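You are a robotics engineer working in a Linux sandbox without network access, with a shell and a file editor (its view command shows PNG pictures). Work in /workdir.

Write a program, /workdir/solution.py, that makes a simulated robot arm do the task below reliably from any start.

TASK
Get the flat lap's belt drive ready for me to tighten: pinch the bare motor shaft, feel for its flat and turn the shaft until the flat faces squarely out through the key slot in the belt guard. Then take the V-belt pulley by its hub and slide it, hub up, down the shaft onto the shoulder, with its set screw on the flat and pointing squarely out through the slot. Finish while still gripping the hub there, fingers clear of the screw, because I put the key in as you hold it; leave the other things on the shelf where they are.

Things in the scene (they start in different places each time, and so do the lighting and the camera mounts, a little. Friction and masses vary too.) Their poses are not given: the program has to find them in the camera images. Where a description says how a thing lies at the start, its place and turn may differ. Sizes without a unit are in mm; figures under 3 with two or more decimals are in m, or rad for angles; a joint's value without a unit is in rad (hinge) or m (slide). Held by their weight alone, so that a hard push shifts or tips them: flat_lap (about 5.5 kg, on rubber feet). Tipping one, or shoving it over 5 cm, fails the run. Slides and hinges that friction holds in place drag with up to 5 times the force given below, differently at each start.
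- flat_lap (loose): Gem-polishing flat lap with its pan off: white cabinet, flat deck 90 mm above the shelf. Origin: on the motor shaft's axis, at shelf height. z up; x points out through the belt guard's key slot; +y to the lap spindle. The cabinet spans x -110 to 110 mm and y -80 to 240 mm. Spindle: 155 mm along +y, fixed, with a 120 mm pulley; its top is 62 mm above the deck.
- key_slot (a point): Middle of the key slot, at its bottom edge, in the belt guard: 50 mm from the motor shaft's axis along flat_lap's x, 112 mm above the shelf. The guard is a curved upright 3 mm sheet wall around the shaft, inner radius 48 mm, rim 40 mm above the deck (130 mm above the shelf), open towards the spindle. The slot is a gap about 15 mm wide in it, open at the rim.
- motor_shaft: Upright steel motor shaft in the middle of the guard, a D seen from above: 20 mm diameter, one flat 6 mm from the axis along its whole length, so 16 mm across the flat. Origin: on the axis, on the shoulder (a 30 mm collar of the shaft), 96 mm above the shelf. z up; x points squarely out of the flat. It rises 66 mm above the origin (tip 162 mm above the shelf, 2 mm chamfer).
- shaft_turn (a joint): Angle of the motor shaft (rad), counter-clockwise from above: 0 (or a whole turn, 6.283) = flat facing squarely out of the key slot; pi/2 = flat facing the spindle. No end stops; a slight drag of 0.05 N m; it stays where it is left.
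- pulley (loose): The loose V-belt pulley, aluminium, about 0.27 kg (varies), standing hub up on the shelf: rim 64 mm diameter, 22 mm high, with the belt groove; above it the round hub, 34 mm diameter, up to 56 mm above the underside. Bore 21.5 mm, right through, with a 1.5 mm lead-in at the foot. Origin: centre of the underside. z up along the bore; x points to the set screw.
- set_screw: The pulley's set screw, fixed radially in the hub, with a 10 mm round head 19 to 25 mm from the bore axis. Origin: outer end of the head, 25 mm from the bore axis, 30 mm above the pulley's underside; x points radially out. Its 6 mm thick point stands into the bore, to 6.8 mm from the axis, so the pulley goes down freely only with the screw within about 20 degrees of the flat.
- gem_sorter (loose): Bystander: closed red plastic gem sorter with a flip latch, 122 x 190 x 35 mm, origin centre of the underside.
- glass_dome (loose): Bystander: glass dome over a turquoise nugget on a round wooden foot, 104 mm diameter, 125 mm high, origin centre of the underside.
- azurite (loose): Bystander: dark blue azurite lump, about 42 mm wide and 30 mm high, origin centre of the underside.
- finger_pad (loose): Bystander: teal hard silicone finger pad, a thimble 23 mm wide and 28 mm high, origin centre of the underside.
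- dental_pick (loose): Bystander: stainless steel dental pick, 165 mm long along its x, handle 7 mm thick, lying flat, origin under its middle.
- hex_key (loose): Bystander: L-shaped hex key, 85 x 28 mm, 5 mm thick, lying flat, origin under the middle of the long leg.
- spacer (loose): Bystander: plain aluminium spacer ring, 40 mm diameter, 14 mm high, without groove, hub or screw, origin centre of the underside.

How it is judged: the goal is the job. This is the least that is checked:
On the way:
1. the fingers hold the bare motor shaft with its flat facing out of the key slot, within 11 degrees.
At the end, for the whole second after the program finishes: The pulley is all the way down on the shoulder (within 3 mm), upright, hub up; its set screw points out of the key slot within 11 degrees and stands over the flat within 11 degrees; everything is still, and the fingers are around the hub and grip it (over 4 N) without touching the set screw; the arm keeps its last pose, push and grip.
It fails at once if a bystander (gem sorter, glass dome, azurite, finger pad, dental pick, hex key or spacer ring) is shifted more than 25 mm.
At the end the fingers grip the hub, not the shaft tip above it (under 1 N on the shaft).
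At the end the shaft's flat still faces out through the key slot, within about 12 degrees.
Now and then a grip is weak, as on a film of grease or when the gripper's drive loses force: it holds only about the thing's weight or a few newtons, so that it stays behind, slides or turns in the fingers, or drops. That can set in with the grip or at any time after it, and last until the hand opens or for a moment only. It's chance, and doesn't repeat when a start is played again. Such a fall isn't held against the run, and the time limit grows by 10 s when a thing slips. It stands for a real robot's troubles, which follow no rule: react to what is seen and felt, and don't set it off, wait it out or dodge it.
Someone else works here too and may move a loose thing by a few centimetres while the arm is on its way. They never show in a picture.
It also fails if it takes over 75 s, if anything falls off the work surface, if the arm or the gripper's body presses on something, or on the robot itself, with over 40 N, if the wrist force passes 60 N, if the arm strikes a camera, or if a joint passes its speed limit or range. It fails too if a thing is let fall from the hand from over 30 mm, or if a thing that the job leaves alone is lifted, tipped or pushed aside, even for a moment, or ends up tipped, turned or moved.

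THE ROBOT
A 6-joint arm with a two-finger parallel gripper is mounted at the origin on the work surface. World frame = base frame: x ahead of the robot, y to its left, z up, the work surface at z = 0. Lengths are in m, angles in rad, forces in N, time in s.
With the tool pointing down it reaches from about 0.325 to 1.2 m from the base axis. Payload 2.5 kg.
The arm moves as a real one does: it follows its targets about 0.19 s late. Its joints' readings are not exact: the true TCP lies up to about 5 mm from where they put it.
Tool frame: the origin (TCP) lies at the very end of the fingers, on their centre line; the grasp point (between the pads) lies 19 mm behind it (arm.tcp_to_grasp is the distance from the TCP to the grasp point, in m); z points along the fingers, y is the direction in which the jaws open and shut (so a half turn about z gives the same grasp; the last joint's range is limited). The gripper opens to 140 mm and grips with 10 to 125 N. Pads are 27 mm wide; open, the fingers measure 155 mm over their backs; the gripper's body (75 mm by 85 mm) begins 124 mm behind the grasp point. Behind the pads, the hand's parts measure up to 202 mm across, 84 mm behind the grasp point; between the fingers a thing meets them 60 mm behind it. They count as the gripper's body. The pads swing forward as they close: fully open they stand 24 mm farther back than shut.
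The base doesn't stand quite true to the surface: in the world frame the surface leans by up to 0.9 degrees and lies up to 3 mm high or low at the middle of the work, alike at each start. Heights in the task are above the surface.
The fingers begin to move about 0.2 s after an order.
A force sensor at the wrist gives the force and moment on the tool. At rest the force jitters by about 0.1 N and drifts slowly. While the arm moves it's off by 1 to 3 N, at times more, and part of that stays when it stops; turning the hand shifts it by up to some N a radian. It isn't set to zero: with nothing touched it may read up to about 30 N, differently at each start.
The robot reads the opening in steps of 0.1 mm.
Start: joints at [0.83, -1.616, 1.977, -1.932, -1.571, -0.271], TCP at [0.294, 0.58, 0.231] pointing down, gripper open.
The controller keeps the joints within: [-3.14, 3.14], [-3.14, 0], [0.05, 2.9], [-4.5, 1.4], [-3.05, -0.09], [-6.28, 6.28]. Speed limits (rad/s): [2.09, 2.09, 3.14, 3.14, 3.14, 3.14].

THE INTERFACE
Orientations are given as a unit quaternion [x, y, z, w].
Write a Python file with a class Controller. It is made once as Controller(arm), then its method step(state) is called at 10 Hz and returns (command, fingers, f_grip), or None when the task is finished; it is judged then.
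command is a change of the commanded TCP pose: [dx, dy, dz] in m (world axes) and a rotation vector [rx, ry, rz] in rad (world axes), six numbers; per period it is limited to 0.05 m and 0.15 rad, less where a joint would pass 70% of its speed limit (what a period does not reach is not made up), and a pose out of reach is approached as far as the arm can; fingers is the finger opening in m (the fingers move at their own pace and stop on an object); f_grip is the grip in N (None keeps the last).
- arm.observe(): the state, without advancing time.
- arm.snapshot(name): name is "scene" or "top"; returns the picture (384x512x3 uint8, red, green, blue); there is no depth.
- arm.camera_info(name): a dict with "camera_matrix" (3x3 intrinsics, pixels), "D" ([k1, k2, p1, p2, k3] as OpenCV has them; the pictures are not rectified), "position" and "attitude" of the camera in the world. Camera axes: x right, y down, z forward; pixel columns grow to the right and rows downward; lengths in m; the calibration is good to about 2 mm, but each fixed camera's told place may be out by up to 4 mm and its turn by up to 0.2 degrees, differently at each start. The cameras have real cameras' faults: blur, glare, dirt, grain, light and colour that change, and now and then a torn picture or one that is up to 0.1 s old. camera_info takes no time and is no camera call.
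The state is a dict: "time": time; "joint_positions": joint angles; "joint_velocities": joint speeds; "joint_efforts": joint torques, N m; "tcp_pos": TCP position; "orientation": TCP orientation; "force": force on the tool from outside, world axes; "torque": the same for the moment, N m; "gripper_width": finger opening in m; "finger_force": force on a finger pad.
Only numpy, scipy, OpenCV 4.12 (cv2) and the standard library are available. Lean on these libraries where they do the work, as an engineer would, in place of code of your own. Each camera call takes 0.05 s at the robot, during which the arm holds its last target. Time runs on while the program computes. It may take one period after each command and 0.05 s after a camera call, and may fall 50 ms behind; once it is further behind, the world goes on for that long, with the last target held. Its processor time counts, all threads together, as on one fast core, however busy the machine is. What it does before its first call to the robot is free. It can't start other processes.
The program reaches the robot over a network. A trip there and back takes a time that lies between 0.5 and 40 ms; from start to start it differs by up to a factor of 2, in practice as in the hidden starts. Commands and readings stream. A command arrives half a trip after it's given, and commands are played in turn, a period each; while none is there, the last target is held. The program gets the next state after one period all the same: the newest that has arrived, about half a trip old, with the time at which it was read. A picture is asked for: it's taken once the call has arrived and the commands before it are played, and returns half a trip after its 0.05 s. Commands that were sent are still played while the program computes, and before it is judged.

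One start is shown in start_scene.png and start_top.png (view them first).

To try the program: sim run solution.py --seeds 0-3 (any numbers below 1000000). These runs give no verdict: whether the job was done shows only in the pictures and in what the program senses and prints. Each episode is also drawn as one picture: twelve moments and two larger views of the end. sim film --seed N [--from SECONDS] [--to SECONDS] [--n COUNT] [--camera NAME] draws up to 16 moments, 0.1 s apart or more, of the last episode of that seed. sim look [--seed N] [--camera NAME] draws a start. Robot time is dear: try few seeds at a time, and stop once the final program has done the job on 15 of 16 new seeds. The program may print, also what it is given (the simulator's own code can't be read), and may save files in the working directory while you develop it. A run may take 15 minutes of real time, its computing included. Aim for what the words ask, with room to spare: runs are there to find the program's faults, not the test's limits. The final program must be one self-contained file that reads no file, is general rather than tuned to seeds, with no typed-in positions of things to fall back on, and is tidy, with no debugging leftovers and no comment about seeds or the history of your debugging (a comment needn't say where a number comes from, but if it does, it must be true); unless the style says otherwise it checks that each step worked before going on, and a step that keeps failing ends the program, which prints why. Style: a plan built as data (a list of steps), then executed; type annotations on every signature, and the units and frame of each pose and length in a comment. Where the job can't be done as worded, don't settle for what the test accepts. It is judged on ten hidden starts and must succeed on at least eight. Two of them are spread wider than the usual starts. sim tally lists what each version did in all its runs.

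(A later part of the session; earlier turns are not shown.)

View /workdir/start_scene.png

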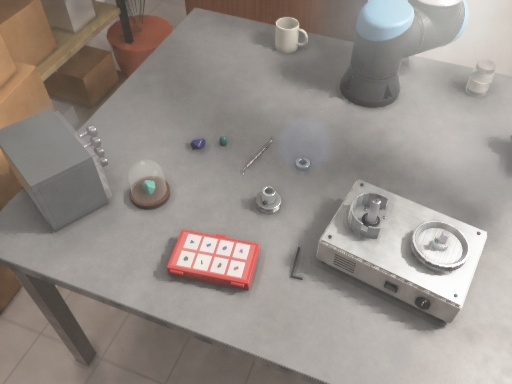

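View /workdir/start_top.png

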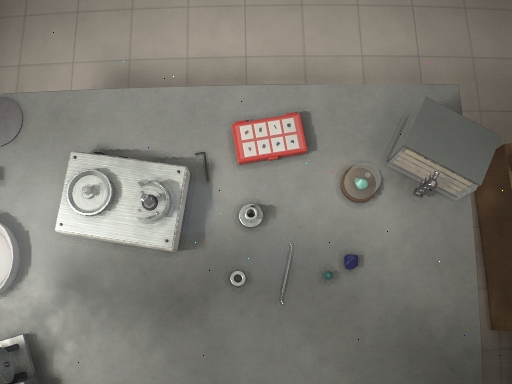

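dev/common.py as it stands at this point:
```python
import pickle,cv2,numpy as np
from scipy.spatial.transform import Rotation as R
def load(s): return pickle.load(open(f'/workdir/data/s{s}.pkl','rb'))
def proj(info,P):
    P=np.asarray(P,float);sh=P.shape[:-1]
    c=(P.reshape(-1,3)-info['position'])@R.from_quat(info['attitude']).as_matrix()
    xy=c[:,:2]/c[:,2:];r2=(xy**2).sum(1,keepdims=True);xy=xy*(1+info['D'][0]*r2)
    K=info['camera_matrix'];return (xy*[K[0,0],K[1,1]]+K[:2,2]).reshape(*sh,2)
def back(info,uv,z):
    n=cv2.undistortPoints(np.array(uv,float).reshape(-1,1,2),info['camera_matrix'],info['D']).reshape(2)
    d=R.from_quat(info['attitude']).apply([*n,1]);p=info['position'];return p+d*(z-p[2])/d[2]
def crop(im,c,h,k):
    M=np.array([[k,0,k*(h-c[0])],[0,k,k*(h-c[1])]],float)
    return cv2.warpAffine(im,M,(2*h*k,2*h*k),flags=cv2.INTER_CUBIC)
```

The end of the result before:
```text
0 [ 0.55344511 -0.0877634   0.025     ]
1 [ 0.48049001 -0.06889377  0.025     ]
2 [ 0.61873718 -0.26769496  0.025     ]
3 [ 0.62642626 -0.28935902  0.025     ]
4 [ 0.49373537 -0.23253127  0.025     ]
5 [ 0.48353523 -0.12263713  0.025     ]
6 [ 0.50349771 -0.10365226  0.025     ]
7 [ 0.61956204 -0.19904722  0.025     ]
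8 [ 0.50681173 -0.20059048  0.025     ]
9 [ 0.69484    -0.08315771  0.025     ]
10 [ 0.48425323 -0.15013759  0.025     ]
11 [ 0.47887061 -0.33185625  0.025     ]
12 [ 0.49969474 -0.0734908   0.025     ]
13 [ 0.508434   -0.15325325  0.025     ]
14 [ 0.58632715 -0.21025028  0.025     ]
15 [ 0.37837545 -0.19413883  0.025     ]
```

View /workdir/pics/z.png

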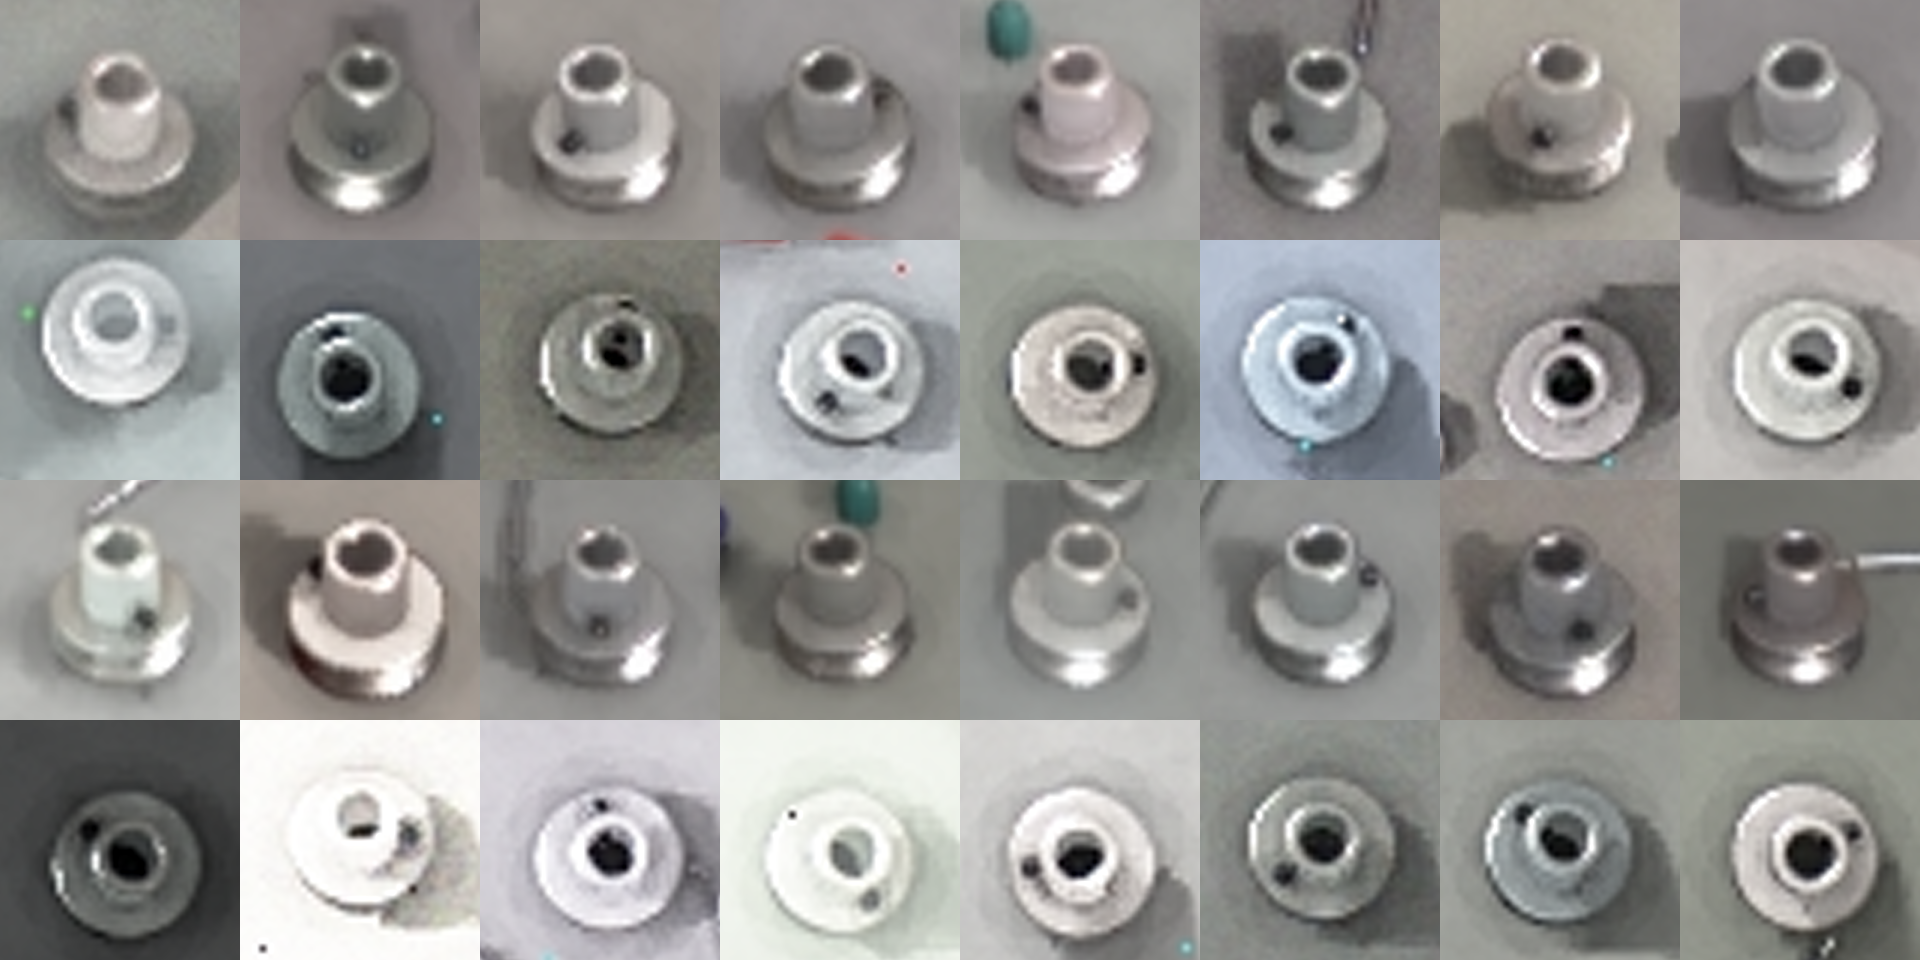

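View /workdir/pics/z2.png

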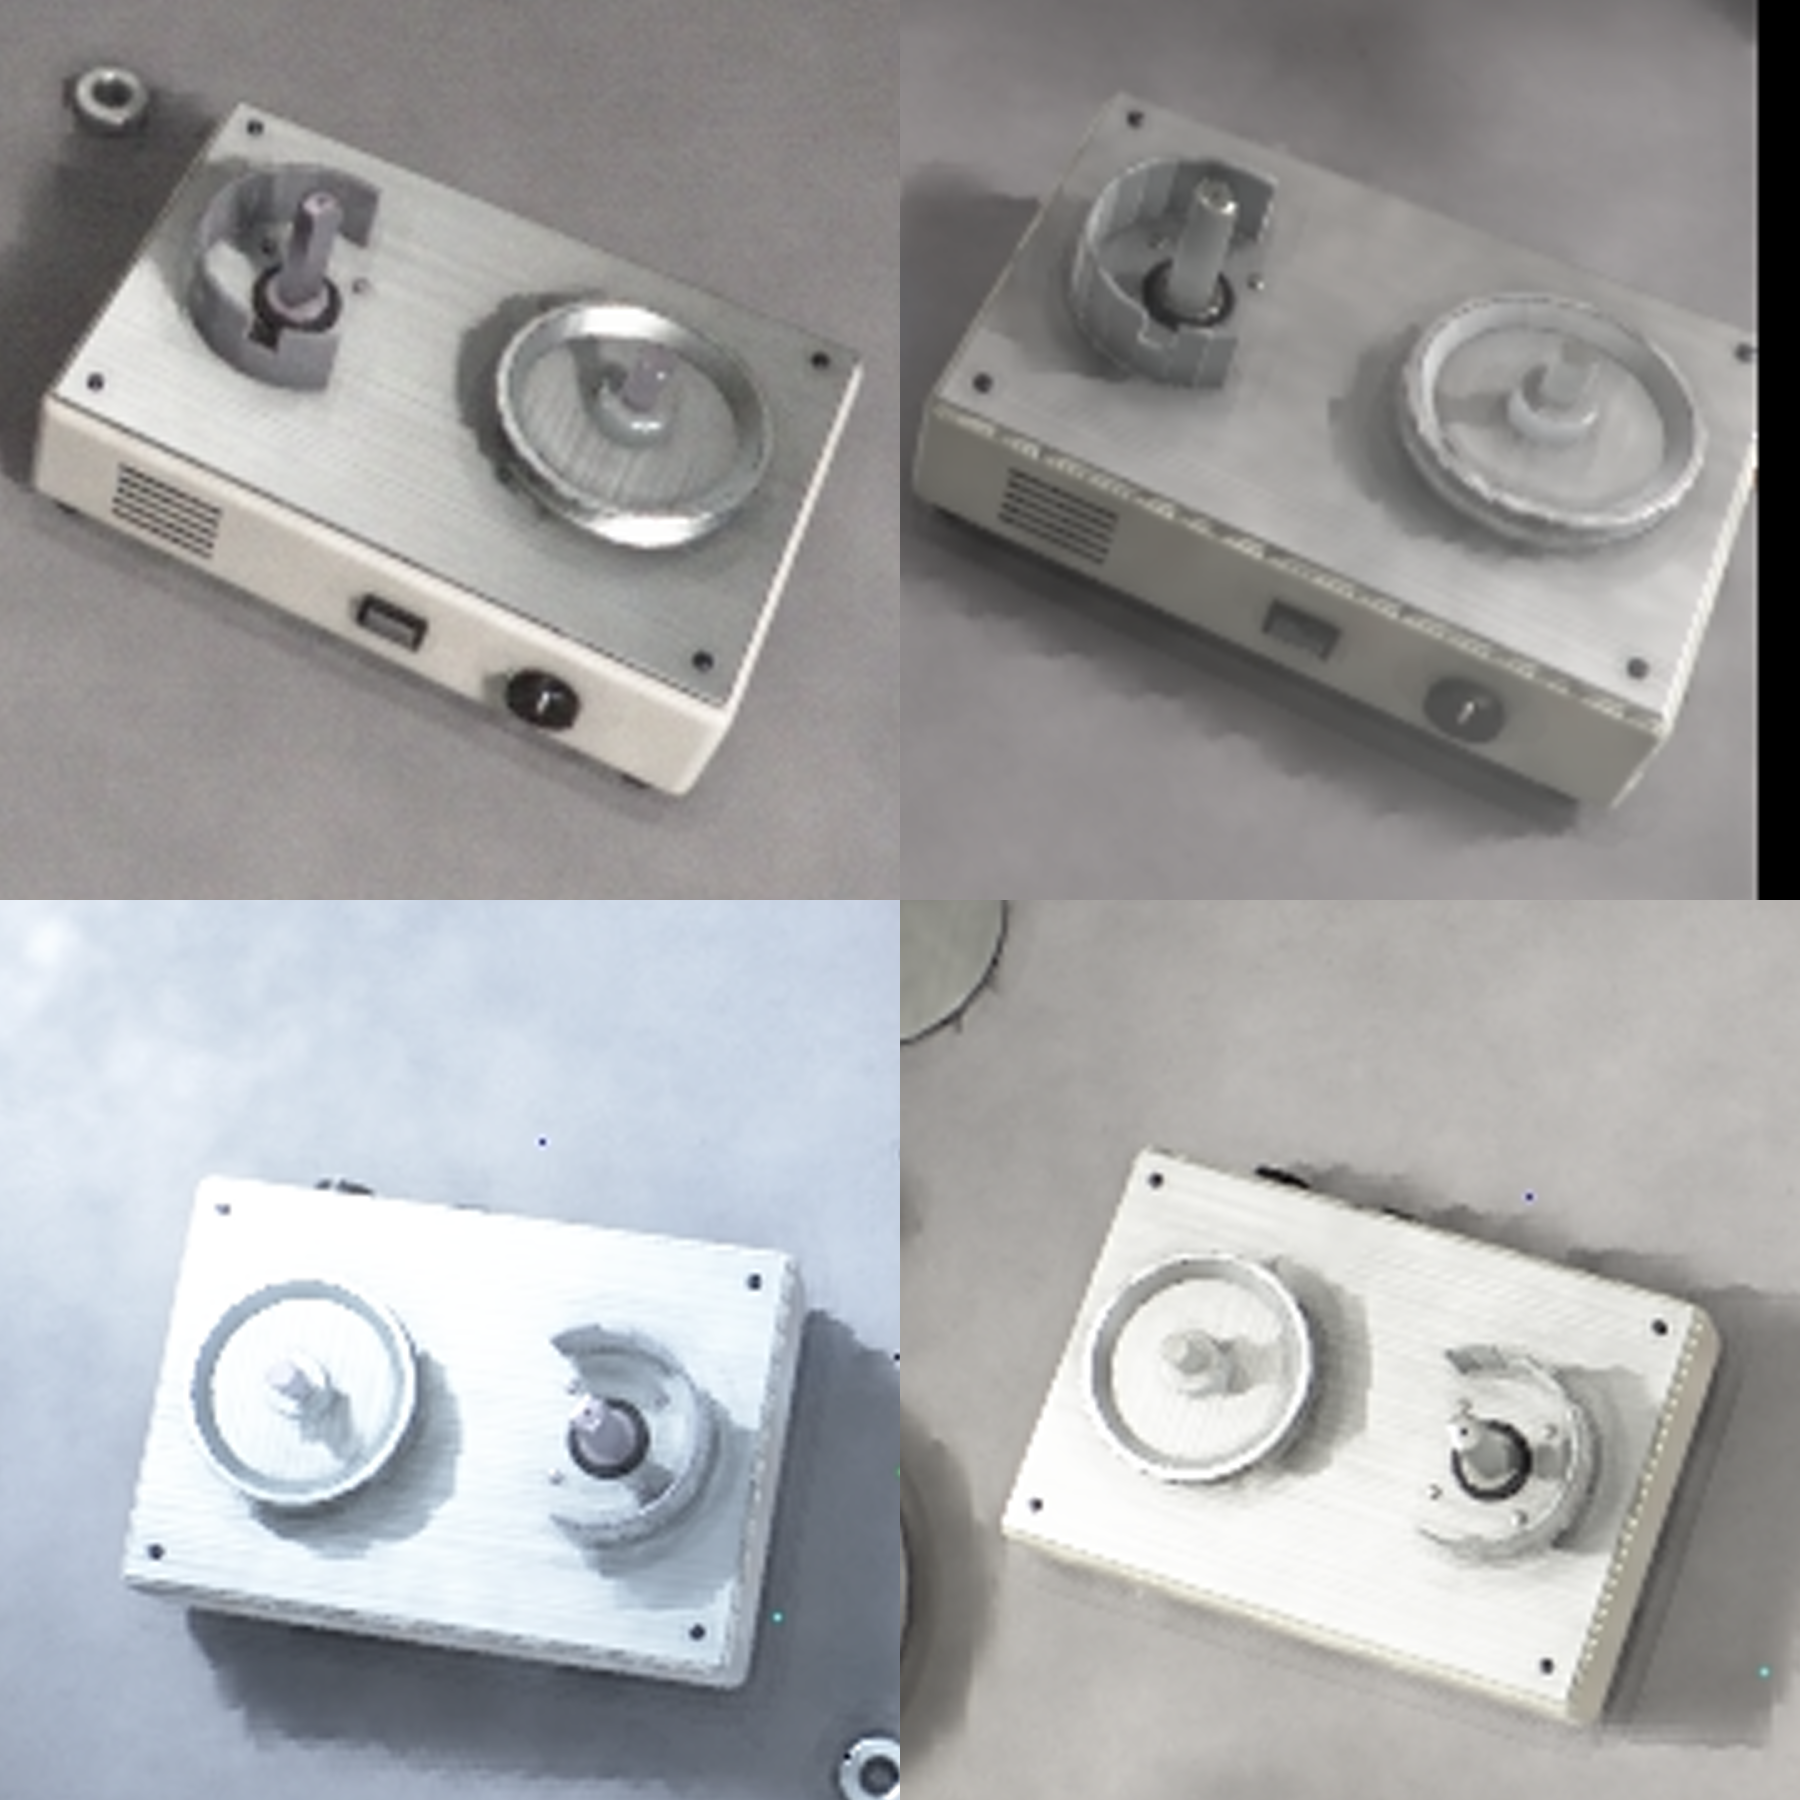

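```bash
cd /workdir; cat > dev/r.py <<'E'
from common import *
from scipy.optimize import least_squares
d=load(5)
# corner screws picked from the enlarged crops
sc=np.array([[255,127],[96,383],[702,660],[820,359]])/5+np.array([390,238])-90
p=back(d['scene_info'],(390,238),.08);c=proj(d['top_info'],p)
tp=(np.array([[697,1632],[754,1281],[223,1210],[155,1551]])-[0,900])/5+c-90
for z in(.085,.09,.095):
  for n,u in(('scene',sc),('top',tp)):
    P=np.array([back(d[n+'_info'],x,z) for x in u]);print(z,n,P[:,:2].round(4).tolist(),np.linalg.norm(P-np.roll(P,1,0),axis=1).round(4))
P=np.array([back(d['top_info'],x,.09) for x in tp]);yaw=np.arctan2(*(P[1]-P[0]+P[2]-P[3])[1::-1]);Rz=R.from_euler('z',yaw).as_matrix()
o=P.mean(0)-Rz@[0,.08,0]
g=np.stack(np.meshgrid(np.arange(-.15,.15,.0005),np.arange(-.12,.28,.0005)),-1);g=np.dstack([g,0*g[...,0]])@Rz.T+o
out=[]
for n in('scene','top'):
    uv=proj(d[n+'_info'],g).astype(np.float32);im=cv2.remap(np.mean(d[n],0).astype(np.uint8),uv,None,cv2.INTER_CUBIC)
    cv2.rectangle(im,(80,80),(520,720),(255,0,0));cv2.circle(im,(300,240),40,(255,0,0));out.append(im)
cv2.imwrite('pics/z.png',np.hstack(out)[...,::-1])
for s in range(16):
    d=load(s);print(s,[[ (int(np.mean(i)),round(float(np.abs(i-np.median(d[n],0)).mean()),1)) for i in d[n]] for n in('top','scene')])
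E
python3 dev/r.py
```

View /workdir/pics/z.png

```text
0.085 scene [[0.4707, 0.0532], [0.6505, 0.0269], [0.6907, 0.305], [0.5112, 0.3317]] [0.2814 0.1817 0.281  0.1814]
0.085 top [[0.4758, 0.0559], [0.6548, 0.0286], [0.6969, 0.3064], [0.5188, 0.3337]] [0.2811 0.181  0.281  0.1802]
0.09 scene [[0.4753, 0.0537], [0.6541, 0.0275], [0.6941, 0.304], [0.5156, 0.3306]] [0.2799 0.1807 0.2794 0.1804]
0.09 top [[0.4753, 0.0553], [0.6536, 0.0281], [0.6956, 0.3048], [0.5181, 0.3321]] [0.2801 0.1803 0.28   0.1796]
0.095 scene [[0.4799, 0.0541], [0.6577, 0.0281], [0.6974, 0.3031], [0.52, 0.3295]] [0.2783 0.1797 0.2778 0.1794]
0.095 top [[0.4748, 0.0547], [0.6523, 0.0276], [0.6942, 0.3033], [0.5174, 0.3305]] [0.279  0.1796 0.2789 0.1789]
0 [[(165, 0.4), (164, 0.2), (147, 17.5), (164, 0.2), (164, 0.2)], [(127, 7.9), (124, 7.6), (126, 9.1), (123, 7.6), (123, 7.8)]]
1 [[(94, 5.4), (107, 7.5), (69, 29.9), (99, 0.1), (100, 0.5)], [(129, 1.1), (131, 3.7), (130, 1.1), (131, 3.3), (130, 1.6)]]
2 [[(98, 5.8), (102, 4.6), (103, 4.8), (103, 4.6), (103, 4.7)], [(120, 1.6), (120, 1.5), (121, 1.9), (120, 1.4), (121, 1.6)]]
3 [[(156, 1.6), (156, 1.6), (157, 1.4), (183, 25.9), (156, 1.5)], [(118, 1.3), (119, 2.5), (119, 0.9), (118, 2.9), (118, 0.9)]]
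4 [[(125, 3.2), (124, 4.8), (125, 3.1), (113, 10.2), (125, 3.8)], [(131, 3.1), (128, 6.3), (131, 2.1), (129, 7.2), (131, 2.2)]]
5 [[(168, 1.0), (189, 22.1), (162, 5.4), (162, 5.4), (167, 0.0)], [(120, 3.2), (120, 3.4), (120, 3.2), (120, 3.4), (120, 3.2)]]
6 [[(101, 10.0), (114, 4.9), (113, 4.1), (137, 27.0), (89, 21.5)], [(124, 1.7), (124, 1.7), (124, 1.7), (124, 1.7), (124, 1.7)]]
7 [[(187, 35.5), (151, 0.5), (154, 2.1), (119, 32.2), (151, 0.7)], [(112, 0.3), (112, 1.0), (113, 0.3), (112, 0.9), (112, 0.4)]]
8 [[(52, 1.9), (37, 14.6), (52, 1.7), (52, 4.8), (52, 1.1)], [(142, 0.1), (142, 0.1), (142, 0.1), (142, 0.1), (142, 0.1)]]
9 [[(240, 10.5), (218, 11.4), (229, 1.4), (215, 14.6), (239, 9.5)], [(123, 0.6), (123, 0.6), (123, 0.6), (123, 0.6), (123, 0.6)]]
10 [[(184, 10.9), (172, 1.1), (190, 16.9), (128, 44.7), (172, 1.2)], [(116, 0.5), (116, 0.5), (116, 0.5), (116, 0.5), (116, 0.5)]]
11 [[(215, 13.6), (219, 11.1), (224, 12.9), (220, 11.5), (218, 11.4)], [(108, 0.1), (108, 0.1), (108, 0.1), (108, 0.1), (108, 0.1)]]
12 [[(195, 18.9), (192, 15.4), (170, 5.8), (176, 0.0), (162, 14.1)], [(129, 0.4), (128, 1.1), (129, 0.4), (128, 1.0), (129, 0.5)]]
13 [[(121, 3.4), (126, 5.8), (115, 6.4), (121, 3.3), (121, 3.4)], [(121, 0.6), (121, 0.6), (121, 0.6), (121, 0.6), (121, 0.6)]]
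14 [[(135, 8.0), (145, 15.4), (137, 10.9), (127, 12.6), (119, 12.9)], [(118, 6.4), (124, 18.3), (120, 6.3), (125, 16.1), (118, 8.7)]]
15 [[(129, 10.8), (139, 0.7), (140, 0.6), (144, 3.4), (177, 36.4)], [(114, 0.8), (113, 2.5), (114, 0.8), (113, 2.2), (114, 1.1)]]
```

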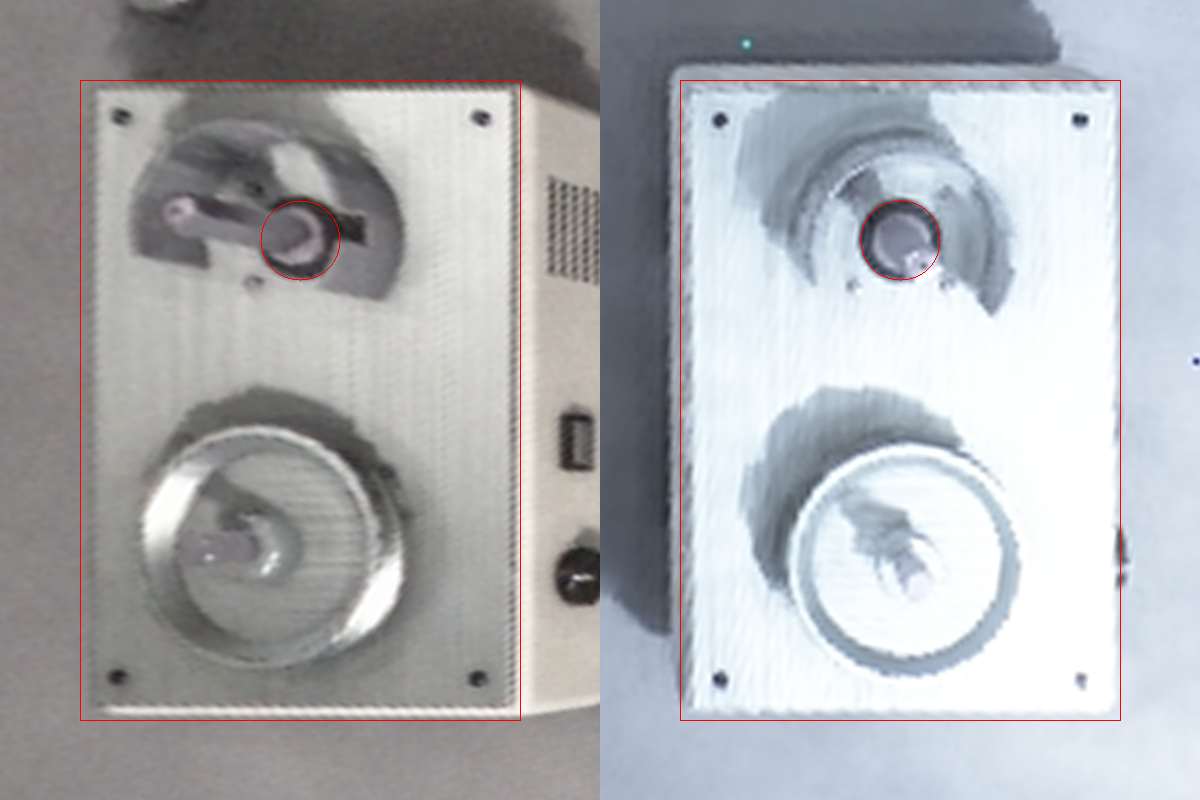

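```bash
cd /workdir; cat > dev/vision.py <<'E'
from __future__ import annotations

from dataclasses import dataclass
from typing import Any, Callable, Generator, Optional

import cv2
import numpy as np
from scipy.optimize import minimize
from scipy.spatial.transform import Rotation

Array = np.ndarray
#--BEGIN
# Flat lap, in its own frame (m): origin on the shaft axis at shelf height, x out of the key slot.
DECK_Z = 0.090
SHOULDER_Z = 0.096
SHAFT_TIP_Z = 0.162
SHAFT_RADIUS = 0.010
FLAT_OFFSET = 0.006
DECK_SCREWS = np.array([[-0.09, -0.06], [0.09, -0.06], [0.09, 0.22], [-0.09, 0.22]])
SEAL_RADIUS = 0.018  # middle of the black ring around the shoulder
SPINDLE = np.array([0.0, 0.155])

# Pulley, in its own frame (m): origin at the centre of the underside, x to the set screw.
RIM_RADIUS = 0.032
RIM_Z = 0.022
HUB_RADIUS = 0.017
HUB_Z = 0.056
BORE_RADIUS = 0.01075
SCREW_Z = 0.030
SCREW_HEAD = (0.019, 0.025)
SCREW_HEAD_RADIUS = 0.005

# Part of the shelf that is searched (m, world frame), and the size of a search cell (m).
SEARCH_LOW = np.array([0.15, -0.60])
SEARCH_HIGH = np.array([0.95, 0.70])
CELL = 0.002


def unit(angle: float | Array) -> Array:
    """Horizontal unit vector(s) at an angle (rad) from world x."""
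    return np.stack([np.cos(angle), np.sin(angle)], axis=-1)


def turned(points: Array, angle: float) -> Array:
    """2-D points turned counter-clockwise by an angle (rad)."""
    return points @ np.array([unit(angle), unit(angle + np.pi / 2)])


def wrap(angle: float, period: float = 2 * np.pi) -> float:
    """The angle (rad) brought to within half a period of zero."""
    return (angle + period / 2) % period - period / 2


def at_height(xy: Array, z: float | Array) -> Array:
    """3-D points from 2-D ones and a height (m)."""
    return np.concatenate([xy, np.broadcast_to(z, xy.shape[:-1])[..., None]], axis=-1)


def grid(low: Array, high: Array, cell: float) -> Array:
    """Horizontal grid of points (m); columns run along x and rows along y."""
    axes = [np.arange(a, b + cell / 2, cell) for a, b in zip(low, high)]
    return np.stack(np.meshgrid(*axes), axis=-1)


def shifted(image: Array, offset: Array) -> Array:
    """Image whose pixel p holds the given image's value at p + offset (pixels)."""
    matrix = np.array([[1.0, 0.0, -offset[0]], [0.0, 1.0, -offset[1]]])
    return cv2.warpAffine(image, matrix, image.shape[::-1], flags=cv2.INTER_NEAREST)


def peak(image: Array) -> tuple[int, int]:
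    """Row and column of an image's largest value."""
    return np.unravel_index(np.argmax(image), image.shape)


@dataclass
class Pose:
    """An upright thing's origin (m) and the direction of its x axis (rad), in the world frame."""

    xy: Array
    yaw: float


class View:
    """A grey picture that can be read at points of the world (m, world frame)."""

    def __init__(self, frames: list[Array], info: dict[str, Any]) -> None:
        self.grey = np.mean([cv2.cvtColor(f, cv2.COLOR_RGB2GRAY) for f in frames], axis=0, dtype=np.float32)
        self.position = np.asarray(info["position"])
        self.axes = Rotation.from_quat(info["attitude"]).as_matrix()
        self.matrix = np.asarray(info["camera_matrix"])
        self.distortion = np.asarray(info["D"])

    def pixels(self, points: Array) -> Array:
        """Column and row of each point; the lenses distort radially only."""
        local = (points - self.position) @ self.axes
        ray = local[..., :2] / local[..., 2:]
        r2 = np.minimum(np.sum(ray * ray, axis=-1, keepdims=True), 1.0)
        k1, k2, _, _, k3 = self.distortion
        ray *= 1 + r2 * (k1 + r2 * (k2 + r2 * k3))
        return ray * np.diag(self.matrix)[:2] + self.matrix[:2, 2]

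    def read(self, points: Array) -> Array:
        """Grey level at each point of a 2-D array of points."""
        return cv2.remap(self.grey, self.pixels(points).astype(np.float32), None, cv2.INTER_CUBIC,
                         borderMode=cv2.BORDER_REPLICATE)


def spot_strength(plan: Array, cell: float) -> Array:
    """How much darker (0 to 1) each cell of a plan view is than everything 9 mm around it."""
    smooth = cv2.GaussianBlur(plan, (0, 0), 0.0015 / cell)
    around = np.min([shifted(smooth, 0.009 / cell * u) for u in unit(np.arange(8) * np.pi / 4)], axis=0)
    depth = np.maximum(around - smooth, 0)
    return depth / (depth + 10)


def circle_strength(plan: Array, radius: float, signed: bool = False) -> Array:
    """How well (up to 1) edges follow a circle (m) about each cell; if signed, one darker inside."""
    gx, gy = cv2.spatialGradient(np.clip(plan, 0, 255).astype(np.uint8))
    gx, gy = gx.astype(np.float32), gy.astype(np.float32)
    size = np.hypot(gx, gy) + 1e-3
    weight = size / (size + 25)
    cos, sin = gx / size, gy / size
    if not signed:
        cos, sin = cos * cos - sin * sin, 2 * cos * sin
    reach = np.full(2, (np.ceil(radius / CELL) + 2) * CELL)
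    x, y = np.moveaxis(grid(-reach, reach, CELL), -1, 0)
    band = np.exp(-0.5 * ((np.hypot(x, y) - radius) / 0.0012) ** 2)
    band /= band.sum()
    angle = np.arctan2(y, x) * (1 if signed else 2)
    return (cv2.filter2D(weight * cos, -1, band * np.cos(angle))
            + cv2.filter2D(weight * sin, -1, band * np.sin(angle)))


def spread(image: Array, cells: int) -> Array:
    """Largest value within some cells, which allows for the cameras' calibration errors."""
    return cv2.dilate(image, cv2.getStructuringElement(cv2.MORPH_ELLIPSE, (2 * cells + 1,) * 2))


def search_lap(views: list[View], shelf: float) -> Pose:
    """Rough pose of the lap, from its four deck screws and the dark ring around the shaft."""
    cells = grid(SEARCH_LOW, SEARCH_HIGH, CELL)
    screws = ring = 0
    for view in views:
        plan = view.read(at_height(cells, shelf + DECK_Z))
        screws = screws + spread(spot_strength(plan, CELL), 3)
        ring = ring + spread(circle_strength(plan, SEAL_RADIUS + 0.003, signed=True), 3)
    screws, ring, cells = screws[::2, ::2].copy(), ring[::2, ::2].copy(), cells[::2, ::2]
    best, pose = -np.inf, None
    for yaw in np.radians(np.arange(-180, 180, 1.5)):
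        score = 2 * ring + sum(shifted(screws, o / (2 * CELL)) for o in turned(DECK_SCREWS, yaw))
        if score.max() > best:
            best, pose = score.max(), Pose(cells[peak(score)], yaw)
    return pose


def fit_lap(view: View, guess: Pose, shelf: float) -> Optional[Pose]:
    """Pose of the lap from the deck screws that one view shows near a guess; None if too few."""
    cell = 0.0005
    window = grid(np.full(2, -0.022), np.full(2, 0.022), cell)
    near = np.linalg.norm(window, axis=-1) < 0.012
    model, seen = [], []
    for screw, expected in zip(DECK_SCREWS, guess.xy + turned(DECK_SCREWS, guess.yaw)):
        strength = spot_strength(view.read(at_height(expected + window, shelf + DECK_Z)), cell) * near
        if strength.max() > 0.3:
            close = np.linalg.norm(window - window[peak(strength)], axis=-1) < 0.005
            weight = np.maximum(strength - 0.6 * strength.max(), 0) * close
            model.append(screw)
            seen.append(expected + np.tensordot(weight, window, 2) / weight.sum())
    while len(seen) >= 2:
        a, b = np.array(model), np.array(seen)
        yaw = float(np.angle(np.vdot((a - a.mean(0)) @ [1, 1j], (b - b.mean(0)) @ [1, 1j])))
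        origins = b - turned(a, yaw)
        misfit = np.linalg.norm(origins - origins.mean(0), axis=1)
        if misfit.max() < 0.0025:
            return Pose(origins.mean(0), yaw)
        del model[np.argmax(misfit)], seen[np.argmax(misfit)]
    return None


def pulley_strength(view: View, cells: Array, base: float) -> Array:
    """How much (up to about 1) each cell looks like the axis of a pulley standing at a height (m)."""
    top = view.read(at_height(cells, base + HUB_Z))
    rim = view.read(at_height(cells, base + RIM_Z))
    bore = np.maximum(circle_strength(top, BORE_RADIUS, signed=True), 0)
    return np.sqrt(bore * np.maximum(circle_strength(rim, RIM_RADIUS), 0))


def fit_pulley(view: View, guess: Array, base: float) -> Array:
    """Axis of the pulley (m, world frame) as one view shows it, from the bore's mouth and the rim."""
    ways = unit(np.linspace(0, 2 * np.pi, 48, endpoint=False))
    across = np.array([-0.0015, 0.0015])[:, None, None]
    bore = at_height((BORE_RADIUS + 0.0005 + across) * ways, base + HUB_Z)
    rim = at_height((RIM_RADIUS + across) * ways, base + RIM_Z)

    def cost(offset_mm: Array) -> float:
        centre = np.append(guess + offset_mm / 1000, 0.0)
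        mouth = np.diff(view.read(bore + centre), axis=0)
        edge = np.abs(np.diff(view.read(rim + centre), axis=0))
        return -float(np.mean(mouth / (np.abs(mouth) + 40)) + 0.5 * np.mean(edge / (edge + 40)))

    simplex = np.array([[-1.0, -1.0], [1.5, 0.0], [0.0, 1.5]])
    fit = minimize(cost, np.zeros(2), method="Nelder-Mead", options={"initial_simplex": simplex, "xatol": 0.1})
    return guess + fit.x / 1000


SCREW_ANGLES = np.radians(np.arange(0.0, 360.0, 2.0))


def screw_strength(view: View, axis: Array, base: float) -> Array:
    """For each of SCREW_ANGLES (world frame), how well a dark screw head there explains the view."""
    out, side = unit(SCREW_ANGLES)[:, None], unit(SCREW_ANGLES + np.pi / 2)[:, None]
    r, s, z = np.array([(r, s, z) for r in (0.020, 0.022, 0.024)
                        for s in (-0.003, 0.0, 0.003) for z in (-0.002, 0.002)]).T
    points = at_height(axis + r[:, None] * out + s[:, None] * side, base + SCREW_Z + z)
    # A point is hidden if its line of sight passes through the hub.
    sight = view.position - points
    run = sight[..., :2] * ((base + HUB_Z - points[..., 2]) / sight[..., 2])[..., None]
    along = np.clip(np.sum((axis - points[..., :2]) * run, -1) / np.sum(run * run, -1), 0, 1)
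    visible = np.linalg.norm(points[..., :2] + along[..., None] * run - axis, axis=-1) > HUB_RADIUS
    closed = cv2.morphologyEx(view.grey, cv2.MORPH_CLOSE, cv2.getStructuringElement(cv2.MORPH_ELLIPSE, (7, 7)))
    darkness = 1 - (view.grey + 5) / (closed + 5)
    values = cv2.remap(darkness, view.pixels(points).astype(np.float32), None, cv2.INTER_LINEAR)
    return np.sum(values * visible, 1) / np.sqrt(np.maximum(visible.sum(1), 6) * len(r))
#--END
E
cat > dev/t.py <<'E'
from common import *
from vision import *
import time,sys
A=[];B=[]
seeds=range(int(sys.argv[1]),int(sys.argv[1])+16)
for s in seeds:
    d=load(s);V=[View(d[n],d[n+'_info']) for n in('scene','top')]
    t=time.process_time();g=search_lap(V,0);F=[fit_lap(v,g,0) for v in V];t1=time.process_time()
    print(s,g.xy.round(3),round(np.degrees(g.yaw),1),[None if f is None else (((f.xy-g.xy)*1e3).round(1).tolist(),round(float(np.degrees(f.yaw)),1)) for f in F],round(t1-t,2),end=' | ')
    cells=grid(SEARCH_LOW,SEARCH_HIGH,CELL);S=[pulley_strength(v,cells,0) for v in V];T=sum(spread(x,3) for x in S)
    c=cells[peak(T)];dist=np.linalg.norm(cells-c,axis=-1);P=[fit_pulley(v,cells[peak(x*(dist<.01))],0) for v,x in zip(V,S)]
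    sc=[screw_strength(v,p,0) for v,p in zip(V,P)]
    print(P[0].round(3),((P[1]-P[0])*1e3).round(1),[(round(float(x[dist<.01].max()),2),round(float(x[dist>.03].max()),2)) for x in S],round(float(T[dist>.03].max()),2),[(int(np.argmax(x)*2),round(float(x.max()),2)) for x in sc],round(time.process_time()-t1,2))
    for v,p,x,L,n in zip(V,P,sc,(A,B),('scene','top')):
        c=v.pixels(np.array([*p,.03]));im=crop(np.mean(d[n],0).astype(np.uint8),c,20,6)
        def dr(pts,col):
            for q in (v.pixels(pts)-c+20)*6: cv2.circle(im,tuple(np.round(q).astype(int)),1,col,-1)
        w=unit(np.linspace(0,6.28,20));dr(at_height(p+w*.032,.022),(0,255,0));dr(at_height(p+w*.01075,.056),(0,255,0));dr(at_height(p+np.array([[.022],[.03],[.04]])*unit(SCREW_ANGLES[np.argmax(x)]),.03),(255,0,0))
        cv2.polylines(im,[np.stack([np.arange(180)+30,238-x*80],1).astype(np.int32)],False,(255,255,0));L.append(im)
cv2.imwrite('pics/z.png',np.vstack([np.hstack(A[:8]),np.hstack(B[:8]),np.hstack(A[8:]),np.hstack(B[8:])])[...,::-1])
E
python3 dev/t.py 0
```

View /workdir/pics/z.png

```text
0 [0.626 0.06 ] -19.5 [([-6.8, -1.1], -19.3), ([4.6, 0.2], -19.5)] 0.18 | [ 0.559 -0.086] [7.5 0.3] [(0.66, 0.37), (0.83, 0.43)] 0.75 [(276, 0.33), (96, 0.22)] 0.14
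1 [0.546 0.24 ] 18.0 [([5.7, -2.8], 18.1), ([-1.1, 4.0], 18.0)] 0.17 | [ 0.482 -0.068] [-11.6   4.6] [(0.38, 0.43), (0.82, 0.34)] 0.61 [(16, 0.21), (14, 0.63)] 0.14
2 [0.458 0.032] -16.5 [([-0.0, -0.6], -16.0), ([3.0, -3.5], -16.3)] 0.16 | [ 0.618 -0.267] [ 0.3 -6.1] [(0.56, 0.37), (0.76, 0.36)] 0.64 [(344, 0.46), (344, 0.26)] 0.14
3 [0.482 0.112] 3.0 [([2.4, 1.0], 3.5), ([0.8, -1.0], 3.3)] 0.16 | [ 0.627 -0.29 ] [-4.6 -4.8] [(0.52, 0.36), (0.77, 0.48)] 0.67 [(142, 0.38), (144, 0.5)] 0.14
4 [0.638 0.028] -16.5 [([0.5, 3.0], -16.6), ([1.3, 0.7], -17.0)] 0.15 | [ 0.493 -0.233] [-4.7 -1.5] [(0.53, 0.4), (0.83, 0.47)] 0.67 [(282, 0.49), (282, 0.47)] 0.12
5 [0.57  0.096] -9.0 [([3.4, 3.6], -8.4), ([3.3, 4.9], -8.8)] 0.15 | [ 0.485 -0.123] [-3.8  2. ] [(0.5, 0.38), (0.79, 0.48)] 0.67 [(326, 0.46), (318, 0.49)] 0.13
6 [0.43  0.172] -6.0 [([2.2, 0.5], -4.8), ([-2.5, -1.1], -4.8)] 0.15 | [ 0.499 -0.105] [-7.6 -2.9] [(0.45, 0.39), (0.81, 0.43)] 0.61 [(356, 0.45), (358, 0.62)] 0.13
7 [0.562 0.172] -10.5 [([0.9, 2.7], -11.0), ([2.4, -0.5], -10.9)] 0.15 | [ 0.617 -0.198] [-0.7 -3.9] [(0.58, 0.35), (0.84, 0.46)] 0.7 [(264, 0.12), (248, 0.69)] 0.13
8 [0.486 0.164] 10.5 [([5.0, 1.6], 11.5), ([-0.9, 1.4], 11.5)] 0.15 | [ 0.506 -0.2  ] [-9.2 -2.9] [(0.46, 0.36), (0.79, 0.34)] 0.67 [(52, 0.48), (50, 0.7)] 0.14
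9 [0.506 0.148] 12.0 [([-3.4, 0.6], 11.4), ([3.0, -1.3], 11.0)] 0.16 | [ 0.695 -0.081] [ 3.2 -2.6] [(0.66, 0.42), (0.7, 0.37)] 0.69 [(258, 0.5), (262, 0.52)] 0.14
10 [0.554 0.148] -13.5 [([4.4, 3.3], -13.9), ([2.6, -0.4], -14.2)] 0.16 | [ 0.484 -0.149] [-6.9 -5.7] [(0.47, 0.35), (0.82, 0.46)] 0.73 [(16, 0.33), (10, 0.47)] 0.14
11 [0.498 0.18 ] -18.0 [([1.3, 2.5], -18.6), ([-1.8, 4.3], -18.8)] 0.16 | [ 0.478 -0.331] [-7.1 -0.7] [(0.45, 0.37), (0.76, 0.41)] 0.67 [(272, 0.1), (212, 0.39)] 0.14
12 [0.622 0.16 ] -13.5 [([4.3, -1.4], -13.2), ([1.0, 0.9], -13.4)] 0.16 | [ 0.498 -0.074] [-7.7  0.2] [(0.56, 0.42), (0.84, 0.49)] 0.64 [(100, 0.26), (100, 0.59)] 0.13
13 [0.638 0.18 ] -9.0 [([-2.9, 0.8], -9.5), ([1.4, 2.4], -9.6)] 0.16 | [ 0.506 -0.153] [-0.1 -1.3] [(0.53, 0.36), (0.8, 0.43)] 0.63 [(130, 0.42), (128, 0.59)] 0.14
14 [0.614 0.176] 13.5 [([4.5, 0.7], 14.7), ([2.2, 1.4], 14.6)] 0.16 | [ 0.59  -0.207] [-6.8 -2.4] [(0.46, 0.41), (0.74, 0.45)] 0.65 [(46, 0.4), (52, 0.64)] 0.14
15 [0.574 0.128] -18.0 [([4.7, -0.3], -18.1), ([2.4, 1.2], -18.3)] 0.16 | [ 0.38  -0.194] [-8.3 -2.3] [(0.43, 0.37), (0.86, 0.46)] 0.69 [(312, 0.25), (298, 0.53)] 0.13
```

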